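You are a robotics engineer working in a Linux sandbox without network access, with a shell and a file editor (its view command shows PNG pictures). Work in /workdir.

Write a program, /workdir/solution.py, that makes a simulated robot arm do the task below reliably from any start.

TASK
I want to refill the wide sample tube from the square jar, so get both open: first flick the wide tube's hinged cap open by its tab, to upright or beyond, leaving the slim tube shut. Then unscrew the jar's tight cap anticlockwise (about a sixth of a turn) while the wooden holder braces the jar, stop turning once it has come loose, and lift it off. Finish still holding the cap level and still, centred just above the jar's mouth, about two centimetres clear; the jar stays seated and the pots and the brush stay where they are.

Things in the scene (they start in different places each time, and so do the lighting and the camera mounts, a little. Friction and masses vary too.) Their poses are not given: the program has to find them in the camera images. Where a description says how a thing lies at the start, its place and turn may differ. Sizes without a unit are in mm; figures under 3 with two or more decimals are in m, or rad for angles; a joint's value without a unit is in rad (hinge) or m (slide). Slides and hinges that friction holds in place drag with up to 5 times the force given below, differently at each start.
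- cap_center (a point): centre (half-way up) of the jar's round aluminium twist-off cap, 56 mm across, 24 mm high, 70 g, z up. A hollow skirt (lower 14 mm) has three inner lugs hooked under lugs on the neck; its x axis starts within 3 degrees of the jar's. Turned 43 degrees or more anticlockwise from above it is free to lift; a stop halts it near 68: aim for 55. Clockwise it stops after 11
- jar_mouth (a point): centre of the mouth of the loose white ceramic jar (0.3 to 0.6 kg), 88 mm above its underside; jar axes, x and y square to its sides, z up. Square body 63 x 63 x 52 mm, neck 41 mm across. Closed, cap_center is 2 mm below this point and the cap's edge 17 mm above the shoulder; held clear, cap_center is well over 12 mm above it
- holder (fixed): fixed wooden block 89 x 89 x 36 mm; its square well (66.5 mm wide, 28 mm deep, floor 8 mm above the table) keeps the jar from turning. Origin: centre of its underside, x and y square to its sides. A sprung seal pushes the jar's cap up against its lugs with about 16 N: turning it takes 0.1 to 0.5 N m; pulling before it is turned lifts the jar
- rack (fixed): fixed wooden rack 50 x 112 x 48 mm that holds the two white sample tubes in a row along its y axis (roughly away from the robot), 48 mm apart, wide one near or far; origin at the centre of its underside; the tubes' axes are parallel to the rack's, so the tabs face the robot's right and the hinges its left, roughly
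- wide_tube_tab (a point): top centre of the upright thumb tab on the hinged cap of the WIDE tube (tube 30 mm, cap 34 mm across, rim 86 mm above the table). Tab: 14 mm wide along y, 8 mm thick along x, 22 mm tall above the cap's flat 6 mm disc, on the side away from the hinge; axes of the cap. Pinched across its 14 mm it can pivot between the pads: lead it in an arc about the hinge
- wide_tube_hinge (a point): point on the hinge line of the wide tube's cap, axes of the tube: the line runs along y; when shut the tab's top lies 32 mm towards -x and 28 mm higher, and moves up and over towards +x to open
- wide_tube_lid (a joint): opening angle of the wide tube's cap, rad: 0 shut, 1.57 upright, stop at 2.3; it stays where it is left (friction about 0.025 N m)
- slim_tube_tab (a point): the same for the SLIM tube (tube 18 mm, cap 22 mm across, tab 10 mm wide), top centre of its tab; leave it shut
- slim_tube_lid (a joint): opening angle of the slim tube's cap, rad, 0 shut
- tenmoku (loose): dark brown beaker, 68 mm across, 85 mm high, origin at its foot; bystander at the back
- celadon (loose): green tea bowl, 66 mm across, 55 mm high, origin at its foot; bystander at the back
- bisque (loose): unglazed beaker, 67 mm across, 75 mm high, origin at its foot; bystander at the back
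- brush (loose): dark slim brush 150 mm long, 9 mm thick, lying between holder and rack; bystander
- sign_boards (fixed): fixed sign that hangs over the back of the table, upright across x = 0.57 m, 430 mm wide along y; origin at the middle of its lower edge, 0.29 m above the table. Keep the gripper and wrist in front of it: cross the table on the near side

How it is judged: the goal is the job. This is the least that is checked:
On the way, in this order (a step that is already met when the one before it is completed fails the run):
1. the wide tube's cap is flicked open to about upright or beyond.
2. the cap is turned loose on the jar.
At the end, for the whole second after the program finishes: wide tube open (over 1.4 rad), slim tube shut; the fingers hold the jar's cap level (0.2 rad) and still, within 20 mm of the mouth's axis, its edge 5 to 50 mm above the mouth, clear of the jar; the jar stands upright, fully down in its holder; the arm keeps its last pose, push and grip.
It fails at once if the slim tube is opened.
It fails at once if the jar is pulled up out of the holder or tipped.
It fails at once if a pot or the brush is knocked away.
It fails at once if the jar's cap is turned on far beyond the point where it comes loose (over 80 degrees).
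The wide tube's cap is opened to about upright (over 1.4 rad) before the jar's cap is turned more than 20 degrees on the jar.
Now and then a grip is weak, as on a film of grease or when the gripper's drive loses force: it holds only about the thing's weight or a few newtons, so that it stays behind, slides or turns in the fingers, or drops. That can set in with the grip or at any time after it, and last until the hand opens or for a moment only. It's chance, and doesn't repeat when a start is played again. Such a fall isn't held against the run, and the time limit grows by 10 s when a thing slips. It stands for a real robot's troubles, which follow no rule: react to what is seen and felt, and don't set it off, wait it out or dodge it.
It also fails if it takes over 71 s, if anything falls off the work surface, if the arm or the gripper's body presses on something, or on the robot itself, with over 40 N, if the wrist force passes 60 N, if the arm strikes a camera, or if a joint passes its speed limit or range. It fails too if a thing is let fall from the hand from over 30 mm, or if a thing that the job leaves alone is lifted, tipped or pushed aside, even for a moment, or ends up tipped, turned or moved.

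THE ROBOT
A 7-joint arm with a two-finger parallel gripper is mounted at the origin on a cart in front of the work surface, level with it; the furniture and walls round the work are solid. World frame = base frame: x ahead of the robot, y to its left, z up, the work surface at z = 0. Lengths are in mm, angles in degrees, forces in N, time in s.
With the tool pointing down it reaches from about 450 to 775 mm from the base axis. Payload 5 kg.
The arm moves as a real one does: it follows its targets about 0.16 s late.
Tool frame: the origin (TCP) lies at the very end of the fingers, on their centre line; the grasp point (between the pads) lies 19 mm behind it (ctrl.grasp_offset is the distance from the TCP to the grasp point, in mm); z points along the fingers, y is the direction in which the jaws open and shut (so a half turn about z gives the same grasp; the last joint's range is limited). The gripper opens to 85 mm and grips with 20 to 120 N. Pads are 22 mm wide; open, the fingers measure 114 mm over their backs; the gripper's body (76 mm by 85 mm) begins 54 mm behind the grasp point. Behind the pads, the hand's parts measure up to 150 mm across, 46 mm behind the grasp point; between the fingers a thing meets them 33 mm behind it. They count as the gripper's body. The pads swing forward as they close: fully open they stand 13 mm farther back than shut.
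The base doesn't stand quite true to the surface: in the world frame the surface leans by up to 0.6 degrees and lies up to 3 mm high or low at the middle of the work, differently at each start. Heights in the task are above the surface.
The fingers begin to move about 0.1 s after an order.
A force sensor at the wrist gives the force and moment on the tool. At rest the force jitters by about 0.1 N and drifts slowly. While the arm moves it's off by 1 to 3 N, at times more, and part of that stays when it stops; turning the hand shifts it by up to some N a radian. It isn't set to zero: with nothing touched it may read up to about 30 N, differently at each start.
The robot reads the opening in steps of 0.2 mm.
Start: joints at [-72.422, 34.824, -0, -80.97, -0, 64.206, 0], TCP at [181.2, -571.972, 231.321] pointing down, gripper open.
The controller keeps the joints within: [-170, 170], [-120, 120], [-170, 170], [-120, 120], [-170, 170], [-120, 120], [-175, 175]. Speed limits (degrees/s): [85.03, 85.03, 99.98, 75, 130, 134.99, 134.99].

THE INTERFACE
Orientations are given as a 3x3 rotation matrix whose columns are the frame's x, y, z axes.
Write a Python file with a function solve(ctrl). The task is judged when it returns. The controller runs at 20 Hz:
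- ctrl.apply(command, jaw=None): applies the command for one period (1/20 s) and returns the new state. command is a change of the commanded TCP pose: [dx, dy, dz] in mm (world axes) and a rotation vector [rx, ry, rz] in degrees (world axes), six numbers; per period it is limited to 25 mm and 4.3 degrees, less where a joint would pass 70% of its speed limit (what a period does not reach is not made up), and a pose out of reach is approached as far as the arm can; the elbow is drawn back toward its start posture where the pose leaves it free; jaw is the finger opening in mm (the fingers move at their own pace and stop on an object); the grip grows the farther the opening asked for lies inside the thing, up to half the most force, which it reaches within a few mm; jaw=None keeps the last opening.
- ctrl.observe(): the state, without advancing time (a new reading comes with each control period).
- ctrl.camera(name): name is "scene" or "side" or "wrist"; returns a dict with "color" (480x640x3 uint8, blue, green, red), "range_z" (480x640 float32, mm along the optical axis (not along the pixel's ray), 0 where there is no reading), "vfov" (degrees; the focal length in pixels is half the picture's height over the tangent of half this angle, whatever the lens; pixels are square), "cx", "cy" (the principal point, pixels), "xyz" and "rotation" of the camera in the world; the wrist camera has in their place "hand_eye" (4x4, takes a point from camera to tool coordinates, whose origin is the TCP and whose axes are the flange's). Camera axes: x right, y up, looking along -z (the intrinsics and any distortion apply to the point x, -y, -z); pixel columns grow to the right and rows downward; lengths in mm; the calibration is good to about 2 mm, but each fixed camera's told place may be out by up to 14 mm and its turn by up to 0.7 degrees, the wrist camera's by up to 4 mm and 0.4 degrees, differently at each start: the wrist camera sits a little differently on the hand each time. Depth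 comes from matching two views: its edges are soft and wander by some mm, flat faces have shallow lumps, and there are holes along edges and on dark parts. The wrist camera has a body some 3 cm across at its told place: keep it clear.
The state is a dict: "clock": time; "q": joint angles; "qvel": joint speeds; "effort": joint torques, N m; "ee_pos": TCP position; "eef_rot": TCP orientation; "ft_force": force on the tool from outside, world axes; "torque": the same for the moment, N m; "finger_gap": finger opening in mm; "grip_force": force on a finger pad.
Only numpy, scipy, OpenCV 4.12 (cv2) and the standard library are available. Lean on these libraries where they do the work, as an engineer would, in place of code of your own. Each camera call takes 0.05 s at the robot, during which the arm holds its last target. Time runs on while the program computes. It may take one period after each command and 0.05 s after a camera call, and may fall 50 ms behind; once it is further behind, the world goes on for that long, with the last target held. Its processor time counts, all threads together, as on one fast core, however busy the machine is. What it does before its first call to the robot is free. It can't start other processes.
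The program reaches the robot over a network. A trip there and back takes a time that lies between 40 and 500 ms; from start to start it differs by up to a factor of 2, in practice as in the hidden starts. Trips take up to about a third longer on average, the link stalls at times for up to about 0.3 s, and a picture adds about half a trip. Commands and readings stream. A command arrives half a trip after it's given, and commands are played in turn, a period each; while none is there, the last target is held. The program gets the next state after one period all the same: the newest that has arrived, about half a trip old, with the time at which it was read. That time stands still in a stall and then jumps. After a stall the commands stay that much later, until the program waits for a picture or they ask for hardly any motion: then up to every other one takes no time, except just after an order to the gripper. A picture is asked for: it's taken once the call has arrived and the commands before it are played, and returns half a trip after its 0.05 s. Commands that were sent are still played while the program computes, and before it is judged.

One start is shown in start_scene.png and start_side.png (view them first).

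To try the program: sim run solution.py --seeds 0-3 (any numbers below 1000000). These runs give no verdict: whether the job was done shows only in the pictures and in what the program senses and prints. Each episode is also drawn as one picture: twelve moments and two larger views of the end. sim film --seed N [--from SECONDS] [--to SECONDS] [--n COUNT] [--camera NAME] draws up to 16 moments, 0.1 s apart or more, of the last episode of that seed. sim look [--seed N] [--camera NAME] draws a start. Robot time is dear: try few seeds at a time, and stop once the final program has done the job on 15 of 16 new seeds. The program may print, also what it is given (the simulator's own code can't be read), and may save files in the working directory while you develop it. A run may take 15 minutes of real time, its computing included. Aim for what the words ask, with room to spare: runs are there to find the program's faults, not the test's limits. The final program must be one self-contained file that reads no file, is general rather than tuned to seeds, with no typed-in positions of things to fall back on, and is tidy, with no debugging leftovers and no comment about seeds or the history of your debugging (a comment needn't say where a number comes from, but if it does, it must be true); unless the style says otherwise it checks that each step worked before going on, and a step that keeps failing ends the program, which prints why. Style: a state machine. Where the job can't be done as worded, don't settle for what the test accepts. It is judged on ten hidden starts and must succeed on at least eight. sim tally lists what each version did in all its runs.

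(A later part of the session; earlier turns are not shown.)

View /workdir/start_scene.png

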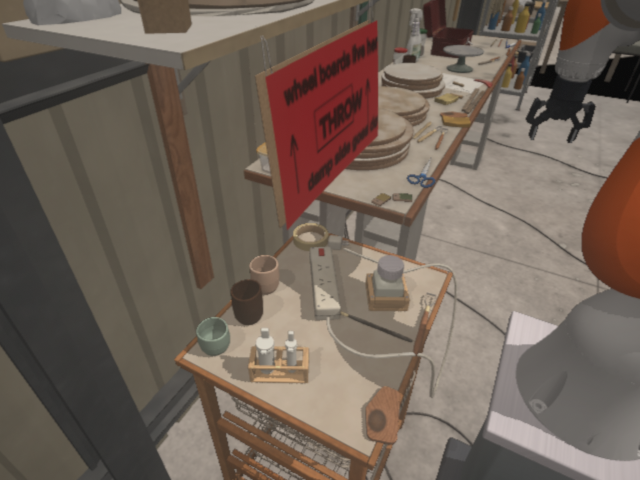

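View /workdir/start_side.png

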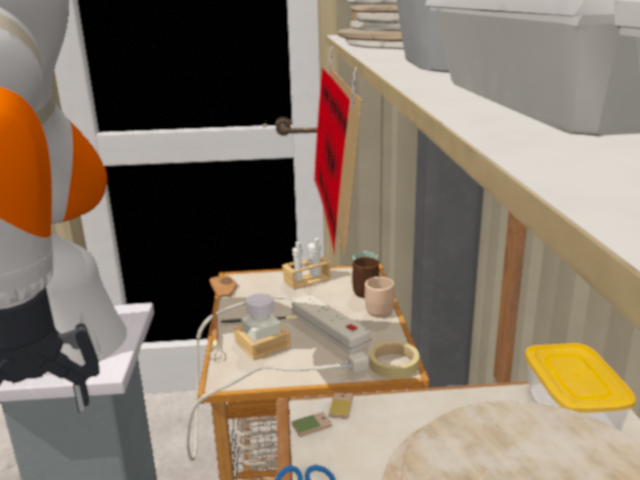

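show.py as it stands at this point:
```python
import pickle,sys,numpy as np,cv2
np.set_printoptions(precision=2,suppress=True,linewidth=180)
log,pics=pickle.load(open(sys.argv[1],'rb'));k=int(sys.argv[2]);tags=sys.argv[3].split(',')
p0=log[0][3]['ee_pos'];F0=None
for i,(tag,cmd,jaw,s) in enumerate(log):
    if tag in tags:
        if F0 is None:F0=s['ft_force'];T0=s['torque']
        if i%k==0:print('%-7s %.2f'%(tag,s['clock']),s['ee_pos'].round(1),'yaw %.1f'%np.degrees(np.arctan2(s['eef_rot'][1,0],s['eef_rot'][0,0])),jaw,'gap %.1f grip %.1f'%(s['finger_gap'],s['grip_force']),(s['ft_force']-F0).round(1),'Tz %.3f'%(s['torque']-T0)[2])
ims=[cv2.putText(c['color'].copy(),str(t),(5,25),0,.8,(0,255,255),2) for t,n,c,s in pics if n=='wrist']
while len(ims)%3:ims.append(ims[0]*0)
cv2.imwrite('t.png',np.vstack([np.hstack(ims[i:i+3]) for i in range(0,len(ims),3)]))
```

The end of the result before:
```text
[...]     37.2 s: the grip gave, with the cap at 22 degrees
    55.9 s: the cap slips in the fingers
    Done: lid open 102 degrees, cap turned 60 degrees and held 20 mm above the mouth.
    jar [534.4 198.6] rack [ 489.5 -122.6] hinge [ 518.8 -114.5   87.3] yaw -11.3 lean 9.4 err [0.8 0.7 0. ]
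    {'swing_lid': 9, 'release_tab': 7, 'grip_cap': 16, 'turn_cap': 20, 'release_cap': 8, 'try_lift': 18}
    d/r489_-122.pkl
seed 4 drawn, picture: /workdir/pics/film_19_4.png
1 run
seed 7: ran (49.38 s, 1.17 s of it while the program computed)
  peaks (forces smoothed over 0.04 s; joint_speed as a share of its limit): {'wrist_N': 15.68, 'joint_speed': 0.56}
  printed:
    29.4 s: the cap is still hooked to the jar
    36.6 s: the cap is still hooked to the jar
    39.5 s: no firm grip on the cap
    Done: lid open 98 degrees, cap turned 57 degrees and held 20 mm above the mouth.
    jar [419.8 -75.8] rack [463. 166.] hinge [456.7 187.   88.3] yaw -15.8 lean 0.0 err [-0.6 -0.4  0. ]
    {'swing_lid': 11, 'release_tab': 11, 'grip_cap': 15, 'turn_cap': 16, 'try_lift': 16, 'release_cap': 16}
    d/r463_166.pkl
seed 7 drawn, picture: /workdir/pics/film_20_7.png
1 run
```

```bash
cd /workdir; cat > tl.py <<'E'
import pickle,sys,itertools
log,pics=pickle.load(open(sys.argv[1],'rb'))
print(' '.join('%s %.1f'%(k,list(g)[-1][3]['clock']) for k,g in itertools.groupby(log,lambda l:l[0])))
E
python3 tl.py d/r489_-122.pkl; python3 tl.py d/r463_166.pkl; python3 show.py d/r463_166.pkl 3 grip_cap,release_cap | awk '$2>36.5&&$2<43'; python3 show.py d/r489_-122.pkl 4 turn_cap,try_lift,grip_cap,put_back | awk '$2>24'|head -120
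```

View /workdir/pics/film_19_4.png

```text
calibrate 0.2 go_to_table 3.0 locate_tube 4.2 pinch_tab 7.9 swing_lid 11.3 release_tab 12.1 check_lid 13.4 pinch_tab 16.7 swing_lid 18.9 release_tab 19.7 check_lid 21.0 go_to_jar 21.8 locate_cap 26.2 approach_cap 27.8 grip_cap 31.3 turn_cap 37.0 release_cap 40.1 grip_cap 46.7 turn_cap 51.1 try_lift 53.6 lift_cap 55.6 check_hold 55.8 put_back 56.6 release_cap 57.3 grip_cap 61.4 turn_cap 61.9 try_lift 62.7 lift_cap 64.6 check_hold 65.4
calibrate 0.2 go_to_table 5.0 locate_tube 7.6 pinch_tab 11.2 swing_lid 14.8 release_tab 15.6 check_lid 16.9 go_to_jar 17.8 locate_cap 19.9 approach_cap 21.4 grip_cap 23.5 turn_cap 27.3 try_lift 29.4 release_cap 30.1 grip_cap 32.6 turn_cap 34.5 try_lift 36.6 release_cap 37.2 grip_cap 39.3 release_cap 40.2 grip_cap 42.0 turn_cap 44.0 try_lift 44.9 lift_cap 46.9 check_hold 47.7
release_cap 36.71 [418.5 -75.   80.2] yaw 10.0 85.0 gap 54.5 grip 65.9 [-5.3 -0.1 14.9] Tz -0.051
release_cap 36.85 [418.6 -75.   80.1] yaw 10.0 85.0 gap 59.1 grip 0.0 [-0.7  0.   0.4] Tz 0.016
release_cap 37.00 [418.7 -75.   80. ] yaw 10.0 85.0 gap 79.9 grip 0.0 [-0.3 -0.   0.1] Tz 0.005
release_cap 37.15 [418.7 -75.   80. ] yaw 10.0 85.0 gap 85.1 grip 0.0 [-0.2 -0.   0.1] Tz 0.010
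grip_cap 37.57 [418.7 -75.   80. ] yaw 10.0 85.0 gap 85.1 grip 0.0 [-0.3 -0.1  0.2] Tz 0.020
grip_cap 37.72 [418.7 -75.   80. ] yaw 9.9 85.0 gap 85.1 grip 0.0 [-0.1  0.1  0.1] Tz 0.014
grip_cap 37.88 [418.6 -74.9  80. ] yaw 6.6 85.0 gap 85.1 grip 0.0 [-0.5 -0.4  0.7] Tz 0.025
grip_cap 38.02 [418.5 -74.9  80. ] yaw -0.4 85.0 gap 85.1 grip 0.0 [ 0.  -0.3  0.9] Tz 0.010
grip_cap 38.17 [418.4 -74.8  80. ] yaw -7.2 85.0 gap 85.1 grip 0.0 [0.  0.3 0.1] Tz 0.000
grip_cap 38.32 [418.5 -74.8  80. ] yaw -9.5 85.0 gap 85.1 grip 0.0 [-0.  -0.   0.4] Tz 0.004
grip_cap 38.48 [418.4 -74.8  80. ] yaw -9.9 85.0 gap 85.1 grip 0.0 [-0.1 -0.2  0. ] Tz 0.016
grip_cap 38.62 [418.4 -74.8  80. ] yaw -10.0 45.0 gap 85.1 grip 0.0 [-0.1  0.  -0. ] Tz 0.013
grip_cap 38.77 [418.5 -74.8  80. ] yaw -10.0 45.0 gap 73.8 grip 0.0 [-0.2 -0.1  0. ] Tz 0.005
grip_cap 38.92 [418.4 -74.9  80.1] yaw -10.0 45.0 gap 54.5 grip 64.3 [-2.9 -2.  14.8] Tz -0.074
grip_cap 39.07 [418.5 -74.9  80.2] yaw -10.0 45.0 gap 54.5 grip 64.8 [-0.3 -1.2  1.1] Tz 0.019
grip_cap 39.22 [418.4 -74.8  80. ] yaw -10.0 45.0 gap 55.3 grip 27.1 [-0.4 -0.7 -0.5] Tz 0.033
release_cap 39.66 [418.4 -74.8  80. ] yaw -10.0 85.0 gap 55.3 grip 26.4 [-0.4 -0.7 -0.5] Tz 0.032
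release_cap 39.80 [418.4 -74.8  80. ] yaw -10.0 85.0 gap 55.3 grip 26.4 [-0.3 -0.6 -0.7] Tz 0.039
release_cap 39.95 [418.4 -74.8  80. ] yaw -10.0 85.0 gap 75.1 grip 0.0 [-0.2  0.   0.3] Tz 0.002
release_cap 40.10 [418.4 -74.8  80. ] yaw -10.0 85.0 gap 85.1 grip 0.0 [-0.2  0.1  0.1] Tz -0.003
release_cap 40.25 [418.4 -74.7  80. ] yaw -10.0 85.0 gap 85.1 grip 0.0 [-0.2 -0.1  0.1] Tz -0.004
grip_cap 40.67 [418.4 -74.8  80. ] yaw -10.0 85.0 gap 85.1 grip 0.0 [-0.2  0.1  0.2] Tz 0.003
grip_cap 40.83 [418.4 -74.8  80. ] yaw -10.0 85.0 gap 85.1 grip 0.0 [-0.1 -0.1  0. ] Tz 0.002
grip_cap 40.98 [418.4 -74.8  80. ] yaw -10.0 85.0 gap 85.1 grip 0.0 [-0.2 -0.   0. ] Tz -0.003
grip_cap 41.12 [418.3 -74.7  80. ] yaw -10.0 85.0 gap 85.1 grip 0.0 [-0.1 -0.   0. ] Tz -0.011
grip_cap 41.27 [418.3 -74.8  80. ] yaw -10.0 45.0 gap 85.1 grip 0.0 [-0.1 -0.   0.1] Tz 0.002
grip_cap 41.42 [418.3 -74.8  80. ] yaw -10.0 45.0 gap 73.8 grip 0.0 [-0.3 -0.1  0.3] Tz 0.008
grip_cap 41.58 [418.3 -74.8  80. ] yaw -10.0 45.0 gap 54.5 grip 64.8 [-2.7 -1.3 14.7] Tz 0.015
grip_cap 41.73 [418.3 -74.8  80.2] yaw -10.0 45.0 gap 54.5 grip 64.8 [-2.9 -0.8 14.4] Tz 0.015
grip_cap 41.88 [418.3 -74.8  80.2] yaw -10.0 45.0 gap 54.5 grip 64.8 [-2.8 -0.5 14.1] Tz 0.012
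grip_cap 27.97 [535.9 197.5 110.2] yaw -28.5 85.0 gap 85.1 grip 0.0 [-0.3  0.6 -0.4] Tz 0.005
grip_cap 28.17 [537.4 197.  107. ] yaw -28.5 85.0 gap 85.1 grip 0.0 [-0.7  0.8 -0.7] Tz 0.017
grip_cap 28.37 [537.5 197.   98.9] yaw -28.5 85.0 gap 85.1 grip 0.0 [-0.5  0.1 -0.5] Tz 0.007
grip_cap 28.57 [537.5 197.   89.1] yaw -28.5 85.0 gap 85.1 grip 0.0 [-0.7  0.7 -0.6] Tz 0.011
grip_cap 28.77 [537.4 196.9  82.2] yaw -28.5 85.0 gap 85.1 grip 0.0 [-0.6  0.6 -0.8] Tz -0.001
grip_cap 28.97 [537.5 196.9  80.5] yaw -28.5 85.0 gap 85.1 grip 0.0 [-0.7  0.5 -0.5] Tz 0.009
grip_cap 29.17 [537.5 196.9  80.3] yaw -28.5 85.0 gap 85.1 grip 0.0 [-0.7  0.6 -0.7] Tz 0.006
grip_cap 29.37 [537.5 196.9  80.3] yaw -28.5 85.0 gap 85.1 grip 0.0 [-0.4  0.5 -0.5] Tz 0.005
grip_cap 29.57 [537.5 196.9  80.3] yaw -28.5 85.0 gap 85.1 grip 0.0 [-0.7  0.7 -0.8] Tz -0.002
grip_cap 29.77 [537.5 196.9  80.3] yaw -28.5 85.0 gap 85.1 grip 0.0 [-0.6  0.7 -0.6] Tz -0.009
grip_cap 29.97 [537.5 196.9  80.3] yaw -28.5 85.0 gap 85.1 grip 0.0 [-0.7  0.6 -0.6] Tz 0.015
grip_cap 30.17 [537.5 196.9  80.3] yaw -28.5 85.0 gap 85.1 grip 0.0 [-0.7  0.6 -0.7] Tz -0.004
grip_cap 30.37 [537.5 196.9  80.3] yaw -28.5 85.0 gap 85.1 grip 0.0 [-0.7  0.6 -0.7] Tz 0.002
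grip_cap 30.57 [537.5 196.9  80.3] yaw -28.5 45.0 gap 82.6 grip 0.0 [-0.4  0.6 -0.8] Tz 0.007
grip_cap 30.77 [537.5 196.9  80.3] yaw -28.5 45.0 gap 54.9 grip 43.6 [-4.9  0.5 12.9] Tz -0.045
grip_cap 30.97 [537.6 197.   80.6] yaw -28.5 45.0 gap 54.7 grip 64.0 [-4.3 -0.1 12.6] Tz -0.106
grip_cap 31.17 [537.6 197.   80.6] yaw -28.5 45.0 gap 54.7 grip 63.9 [-4.5 -0.4 12.5] Tz -0.089
turn_cap 31.62 [537.6 197.   80.6] yaw -28.5 45.0 gap 54.7 grip 63.9 [-4.3 -0.1 12.5] Tz -0.111
turn_cap 31.82 [537.6 196.9  80.6] yaw -28.4 45.0 gap 54.7 grip 63.9 [-4.1 -0.7 12.6] Tz -0.150
turn_cap 32.02 [537.8 197.   80.7] yaw -27.6 45.0 gap 54.7 grip 63.5 [-1.1  0.9 10.1] Tz -0.090
turn_cap 32.23 [537.9 197.1  80.7] yaw -25.9 45.0 gap 54.7 grip 63.5 [-0.5  0.8  9.4] Tz -0.043
turn_cap 32.42 [537.8 197.2  80.7] yaw -23.2 45.0 gap 54.7 grip 63.6 [-1.5  1.9 10.1] Tz -0.110
turn_cap 32.62 [537.8 197.2  80.7] yaw -19.5 45.0 gap 54.7 grip 63.6 [-1.5  1.9 10.8] Tz -0.095
turn_cap 32.83 [537.9 197.2  80.7] yaw -15.2 45.0 gap 54.7 grip 63.5 [-0.3  2.5  9.6] Tz -0.060
turn_cap 33.02 [537.9 197.3  80.7] yaw -10.2 45.0 gap 54.7 grip 63.5 [0.  2.5 9.4] Tz -0.046
turn_cap 33.23 [538.  197.5  80.8] yaw -4.8 57.5 gap 54.7 grip 63.5 [0.5 5.6 9.9] Tz 0.039
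turn_cap 33.42 [537.7 197.2  80.4] yaw 0.7 57.5 gap 57.4 grip 1.2 [ 2.2  2.9 -0.6] Tz 0.024
turn_cap 33.62 [537.7 197.2  80.4] yaw 6.3 57.5 gap 57.4 grip 1.2 [ 1.3  3.5 -0.2] Tz 0.015
turn_cap 33.83 [537.6 197.2  80.4] yaw 11.5 57.5 gap 57.4 grip 1.1 [ 1.4  3.5 -0.7] Tz 0.028
turn_cap 34.02 [537.6 197.1  80.4] yaw 16.3 57.5 gap 57.4 grip 1.0 [ 0.9  2.7 -1.2] Tz 0.027
turn_cap 34.23 [537.6 197.1  80.4] yaw 20.2 57.5 gap 57.4 grip 1.0 [ 0.9  2.8 -0.7] Tz 0.023
turn_cap 34.42 [537.6 197.2  80.4] yaw 23.6 57.5 gap 57.4 grip 1.2 [ 0.4  3.2 -0.7] Tz 0.027
turn_cap 34.62 [537.6 197.2  80.4] yaw 26.2 57.5 gap 57.4 grip 1.1 [ 0.7  3.5 -0. ] Tz 0.018
turn_cap 34.83 [537.6 197.2  80.4] yaw 27.8 57.5 gap 57.4 grip 1.1 [ 0.4  3.8 -0.8] Tz 0.024
turn_cap 35.02 [537.6 197.2  80.4] yaw 28.4 57.5 gap 57.4 grip 1.1 [ 0.8  3.5 -0.6] Tz 0.020
turn_cap 35.23 [537.6 197.2  80.4] yaw 28.5 57.5 gap 57.4 grip 1.0 [ 0.8  3.5 -0.8] Tz 0.020
turn_cap 35.42 [537.6 197.2  80.4] yaw 28.5 45.0 gap 57.4 grip 1.0 [ 0.7  3.4 -0.7] Tz 0.023
turn_cap 35.62 [537.7 197.4  80.6] yaw 28.5 45.0 gap 54.9 grip 61.9 [-0.8  5.8  6.1] Tz 0.058
turn_cap 35.83 [537.7 197.4  80.6] yaw 28.5 45.0 gap 54.9 grip 61.9 [-0.9  5.7  5.8] Tz 0.044
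turn_cap 36.02 [537.7 197.4  80.6] yaw 28.5 45.0 gap 54.9 grip 61.9 [-0.9  5.6  5.6] Tz 0.052
turn_cap 36.23 [537.7 197.4  80.6] yaw 28.5 45.0 gap 54.9 grip 61.9 [-0.9  5.6  5.8] Tz 0.048
turn_cap 36.42 [537.7 197.4  80.6] yaw 28.5 45.0 gap 54.9 grip 61.9 [-0.8  5.4  5.3] Tz 0.042
turn_cap 36.62 [537.7 197.4  80.6] yaw 28.5 45.0 gap 54.9 grip 62.0 [-0.7  5.3  5.4] Tz 0.044
turn_cap 36.83 [537.7 197.4  80.6] yaw 28.5 45.0 gap 54.9 grip 62.0 [-0.7  5.5  5.2] Tz 0.041
grip_cap 40.52 [537.5 196.9  80.3] yaw 28.5 85.0 gap 85.1 grip 0.0 [-0.2  0.7 -0.8] Tz -0.005
grip_cap 40.72 [537.5 196.9  80.3] yaw 28.0 85.0 gap 85.1 grip 0.0 [ 0.2  0.3 -1. ] Tz -0.004
grip_cap 40.92 [537.5 196.8  80.2] yaw 24.0 85.0 gap 85.1 grip 0.0 [-0.1  0.3 -0.8] Tz 0.001
grip_cap 41.12 [537.6 196.6  80. ] yaw 15.2 85.0 gap 85.1 grip 0.0 [-0.7  0.7 -1.3] Tz 0.003
grip_cap 41.32 [537.7 196.5  79.9] yaw 3.9 85.0 gap 85.1 grip 0.0 [ 0.2  0.8 -0.8] Tz -0.014
grip_cap 41.52 [538.  196.5  80. ] yaw -7.1 85.0 gap 85.1 grip 0.0 [-0.3  0.6 -0.4] Tz 0.004
grip_cap 41.72 [538.2 196.5  80.1] yaw -14.6 85.0 gap 85.1 grip 0.0 [-0.8  1.2 -0.9] Tz 0.008
grip_cap 41.92 [538.3 196.4  80.2] yaw -17.2 85.0 gap 85.1 grip 0.0 [-0.6  0.5 -0.6] Tz -0.001
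grip_cap 42.12 [538.3 196.4  80.2] yaw -17.5 85.0 gap 85.1 grip 0.0 [-0.7  0.5 -0.5] Tz 0.004
grip_cap 42.32 [538.3 196.4  80.2] yaw -17.5 85.0 gap 85.1 grip 0.0 [-0.6  0.5 -0.5] Tz -0.002
grip_cap 42.52 [538.3 196.4  80.2] yaw -17.5 85.0 gap 85.1 grip 0.0 [-0.5  0.4 -0.7] Tz 0.015
grip_cap 42.72 [538.3 196.4  80.2] yaw -17.5 85.0 gap 85.1 grip 0.0 [-0.3  0.5 -0.5] Tz -0.002
grip_cap 42.92 [538.3 196.4  80.2] yaw -17.5 85.0 gap 85.1 grip 0.0 [-0.5  0.5 -0.7] Tz 0.002
grip_cap 43.12 [538.3 196.4  80.2] yaw -17.5 85.0 gap 85.1 grip 0.0 [-0.5  0.5 -0.4] Tz 0.006
grip_cap 43.32 [538.3 196.4  80.2] yaw -17.5 85.0 gap 85.1 grip 0.0 [-0.6  0.6 -0.7] Tz 0.001
grip_cap 43.52 [538.3 196.4  80.2] yaw -17.5 85.0 gap 85.1 grip 0.0 [-0.6  0.7 -0.6] Tz 0.002
grip_cap 43.72 [538.3 196.4  80.2] yaw -17.5 85.0 gap 85.1 grip 0.0 [-0.3  0.6 -0.6] Tz 0.000
grip_cap 43.92 [538.3 196.4  80.2] yaw -17.5 45.0 gap 85.1 grip 0.0 [-0.3  0.5 -0.6] Tz -0.004
grip_cap 44.12 [538.3 196.4  80.2] yaw -17.5 45.0 gap 76.1 grip 0.0 [-0.4  0.5 -0.4] Tz 0.007
grip_cap 44.32 [538.4 196.4  80.5] yaw -17.5 45.0 gap 54.7 grip 63.1 [-4.8 -0.4 13. ] Tz -0.076
grip_cap 44.52 [538.4 196.4  80.5] yaw -17.5 45.0 gap 54.7 grip 63.1 [-4.6 -0.3 12.8] Tz -0.082
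grip_cap 44.72 [538.4 196.4  80.5] yaw -17.5 45.0 gap 54.7 grip 63.1 [-4.7 -0.  12.8] Tz -0.079
grip_cap 44.92 [538.4 196.5  80.5] yaw -17.5 45.0 gap 54.7 grip 63.1 [-4.5 -0.2 13. ] Tz -0.082
grip_cap 45.12 [538.4 196.4  80.5] yaw -17.5 45.0 gap 54.7 grip 63.1 [-4.6  0.  12.8] Tz -0.067
grip_cap 45.32 [538.4 196.4  80.5] yaw -17.5 45.0 gap 54.7 grip 63.1 [-4.5 -0.1 12.9] Tz -0.064
grip_cap 45.52 [538.4 196.4  80.5] yaw -17.5 45.0 gap 54.7 grip 63.1 [-4.5  0.1 12.8] Tz -0.068
grip_cap 45.72 [538.4 196.5  80.5] yaw -17.5 45.0 gap 54.7 grip 63.1 [-4.3  0.2 13.1] Tz -0.067
grip_cap 45.92 [538.4 196.5  80.5] yaw -17.5 45.0 gap 54.7 grip 63.1 [-4.4 -0.  12.9] Tz -0.065
grip_cap 46.12 [538.4 196.5  80.6] yaw -17.5 45.0 gap 54.7 grip 63.1 [-4.3  0.1 13. ] Tz -0.058
grip_cap 46.32 [538.4 196.5  80.6] yaw -17.5 45.0 gap 54.7 grip 63.1 [-4.4  0.2 13. ] Tz -0.068
grip_cap 46.52 [538.4 196.5  80.6] yaw -17.5 45.0 gap 54.7 grip 63.1 [-4.4  0.1 12.9] Tz -0.060
turn_cap 46.98 [538.5 196.4  80.6] yaw -17.5 45.0 gap 54.7 grip 63.1 [-4.1 -0.6 13.1] Tz -0.086
turn_cap 47.18 [538.4 196.5  80.6] yaw -17.4 45.0 gap 54.7 grip 63.1 [-4.1  0.1 13. ] Tz -0.108
turn_cap 47.38 [538.6 196.6  80.6] yaw -16.2 45.0 gap 54.7 grip 62.9 [-2.   1.8 11.6] Tz -0.126
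turn_cap 47.58 [538.6 196.8  80.6] yaw -13.4 45.0 gap 54.7 grip 62.9 [-2.8  3.9 11.5] Tz -0.064
turn_cap 47.78 [538.5 196.9  80.6] yaw -9.2 45.0 gap 54.7 grip 63.1 [-3.8  5.9 12.8] Tz 0.006
turn_cap 47.98 [538.5 197.2  80.6] yaw -4.1 45.0 gap 54.7 grip 63.2 [-4.9  8.4 13.2] Tz 0.133
turn_cap 48.18 [538.5 197.3  80.7] yaw 1.5 45.0 gap 54.7 grip 63.2 [-5.4 10.5 14. ] Tz 0.211
turn_cap 48.38 [538.4 197.4  80.7] yaw 6.9 45.0 gap 54.7 grip 63.3 [-6.4 11.5 13.8] Tz 0.257
turn_cap 48.58 [538.5 197.6  80.7] yaw 11.6 45.0 gap 54.7 grip 63.3 [-6.  12.9 13.6] Tz 0.344
turn_cap 48.78 [538.5 197.5  80.7] yaw 15.0 45.0 gap 54.7 grip 63.2 [-4.6 11.6 13.7] Tz 0.310
turn_cap 48.98 [538.6 197.5  80.7] yaw 17.0 45.0 gap 54.7 grip 63.2 [-4.2 11.4 13.9] Tz 0.295
turn_cap 49.18 [538.6 197.5  80.8] yaw 17.5 45.0 gap 54.7 grip 63.2 [-4.7 11.5 13.5] Tz 0.281
turn_cap 49.38 [538.6 197.5  80.8] yaw 17.5 45.0 gap 54.7 grip 63.1 [-4.3 11.4 13.4] Tz 0.294
turn_cap 49.58 [538.5 197.5  80.7] yaw 17.5 45.0 gap 54.7 grip 63.1 [-4.5 11.4 13.1] Tz 0.295
turn_cap 49.78 [538.5 197.5  80.7] yaw 17.5 45.0 gap 54.7 grip 63.1 [-4.4 11.3 13.1] Tz 0.292
turn_cap 49.98 [538.5 197.4  80.7] yaw 17.5 45.0 gap 54.7 grip 63.1 [-4.4 11.2 13.3] Tz 0.298
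turn_cap 50.18 [538.5 197.4  80.7] yaw 17.5 45.0 gap 54.7 grip 63.1 [-4.4 11.2 13.2] Tz 0.296
turn_cap 50.38 [538.5 197.4  80.7] yaw 17.5 45.0 gap 54.7 grip 63.1 [-4.5 11.2 13.2] Tz 0.298
turn_cap 50.58 [538.5 197.4  80.7] yaw 17.5 45.0 gap 54.7 grip 63.1 [-4.4 11.3 13.2] Tz 0.299
turn_cap 50.78 [538.5 197.5  80.7] yaw 17.5 45.0 gap 54.7 grip 63.1 [-4.3 11.2 13. ] Tz 0.286
turn_cap 50.98 [538.5 197.4  80.7] yaw 17.5 45.0 gap 54.7 grip 63.1 [-4.4 11.2 12.9] Tz 0.292
try_lift 51.44 [538.5 197.4  80.7] yaw 17.5 45.0 gap 54.7 grip 63.1 [-4.4 11.2 12.8] Tz 0.288
try_lift 51.64 [538.5 197.3  81.1] yaw 17.5 45.0 gap 54.7 grip 62.9 [-3.3  9.4 10.3] Tz 0.231
try_lift 51.84 [538.3 196.7  82.2] yaw 17.5 45.0 gap 54.7 grip 63.2 [-0.8  4.  -1.6] Tz 0.134
try_lift 52.04 [538.1 196.6  82.6] yaw 17.5 45.0 gap 54.7 grip 63.3 [-1.1  4.2 -2.3] Tz 0.139
try_lift 52.24 [538.1 196.6  82.7] yaw 17.5 45.0 gap 54.7 grip 63.3 [-0.9  4.  -2.1] Tz 0.127
try_lift 52.44 [538.1 196.6  82.7] yaw 17.5 45.0 gap 54.7 grip 63.3 [-1.   4.2 -2.3] Tz 0.143
try_lift 52.64 [538.2 196.6  82.7] yaw 17.5 45.0 gap 54.7 grip 63.3 [-1.1  4.2 -2.1] Tz 0.155
try_lift 52.84 [538.1 196.6  82.7] yaw 17.5 45.0 gap 54.7 grip 63.3 [-1.   4.1 -2. ] Tz 0.139
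try_lift 53.04 [538.1 196.6  82.7] yaw 17.5 45.0 gap 54.7 grip 63.3 [-1.   4.  -1.9] Tz 0.141
try_lift 53.24 [538.1 196.6  82.7] yaw 17.5 45.0 gap 54.7 grip 63.3 [-1.2  4.1 -1.9] Tz 0.132
try_lift 53.44 [538.1 196.6  82.7] yaw 17.5 45.0 gap 54.7 grip 63.3 [-0.9  3.9 -1.9] Tz 0.134
put_back 56.13 [536.9 198.4 114.5] yaw 17.5 45.0 gap 59.9 grip 0.0 [ 0.   0.3 -0.9] Tz -0.010
put_back 56.33 [537.  198.4 113.7] yaw 17.5 45.0 gap 44.9 grip 0.0 [-0.   0.6 -0.9] Tz -0.008
put_back 56.53 [536.9 198.4 112.3] yaw 17.5 45.0 gap 44.9 grip 0.0 [-0.2  0.5 -0.7] Tz -0.010
grip_cap 57.56 [536.9 198.4 111.9] yaw 17.5 85.0 gap 85.1 grip 0.0 [ 0.   0.5 -0.6] Tz -0.008
grip_cap 57.76 [537.  198.3 111.4] yaw 17.2 85.0 gap 85.1 grip 0.0 [ 0.1  0.6 -0.4] Tz -0.028
grip_cap 57.96 [537.2 197.9 106.7] yaw 14.6 85.0 gap 85.1 grip 0.0 [ 0.1  0.1 -0.4] Tz -0.015
grip_cap 58.16 [537.7 197.1  97.4] yaw 9.3 85.0 gap 85.1 grip 0.0 [-0.2  0.2 -1.1] Tz -0.015
grip_cap 58.36 [538.2 196.2  87.6] yaw 3.9 85.0 gap 85.1 grip 0.0 [ 0.3  0.2 -1.3] Tz -0.005
grip_cap 58.56 [538.4 195.7  81.8] yaw 0.6 85.0 gap 85.1 grip 0.0 [-0.1  0.6 -0.6] Tz -0.003
grip_cap 58.76 [538.5 195.6  80.8] yaw 0.0 85.0 gap 85.1 grip 0.0 [-0.2  0.7 -0.7] Tz -0.009
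grip_cap 58.96 [538.6 195.5  80.7] yaw -0.0 85.0 gap 85.1 grip 0.0 [-0.   0.6 -0.6] Tz -0.009
grip_cap 59.16 [538.5 195.5  80.7] yaw -0.0 85.0 gap 85.1 grip 0.0 [-0.2  0.8 -0.5] Tz -0.017
grip_cap 59.36 [538.6 195.5  80.7] yaw -0.0 85.0 gap 85.1 grip 0.0 [-0.2  0.6 -0.5] Tz -0.005
```

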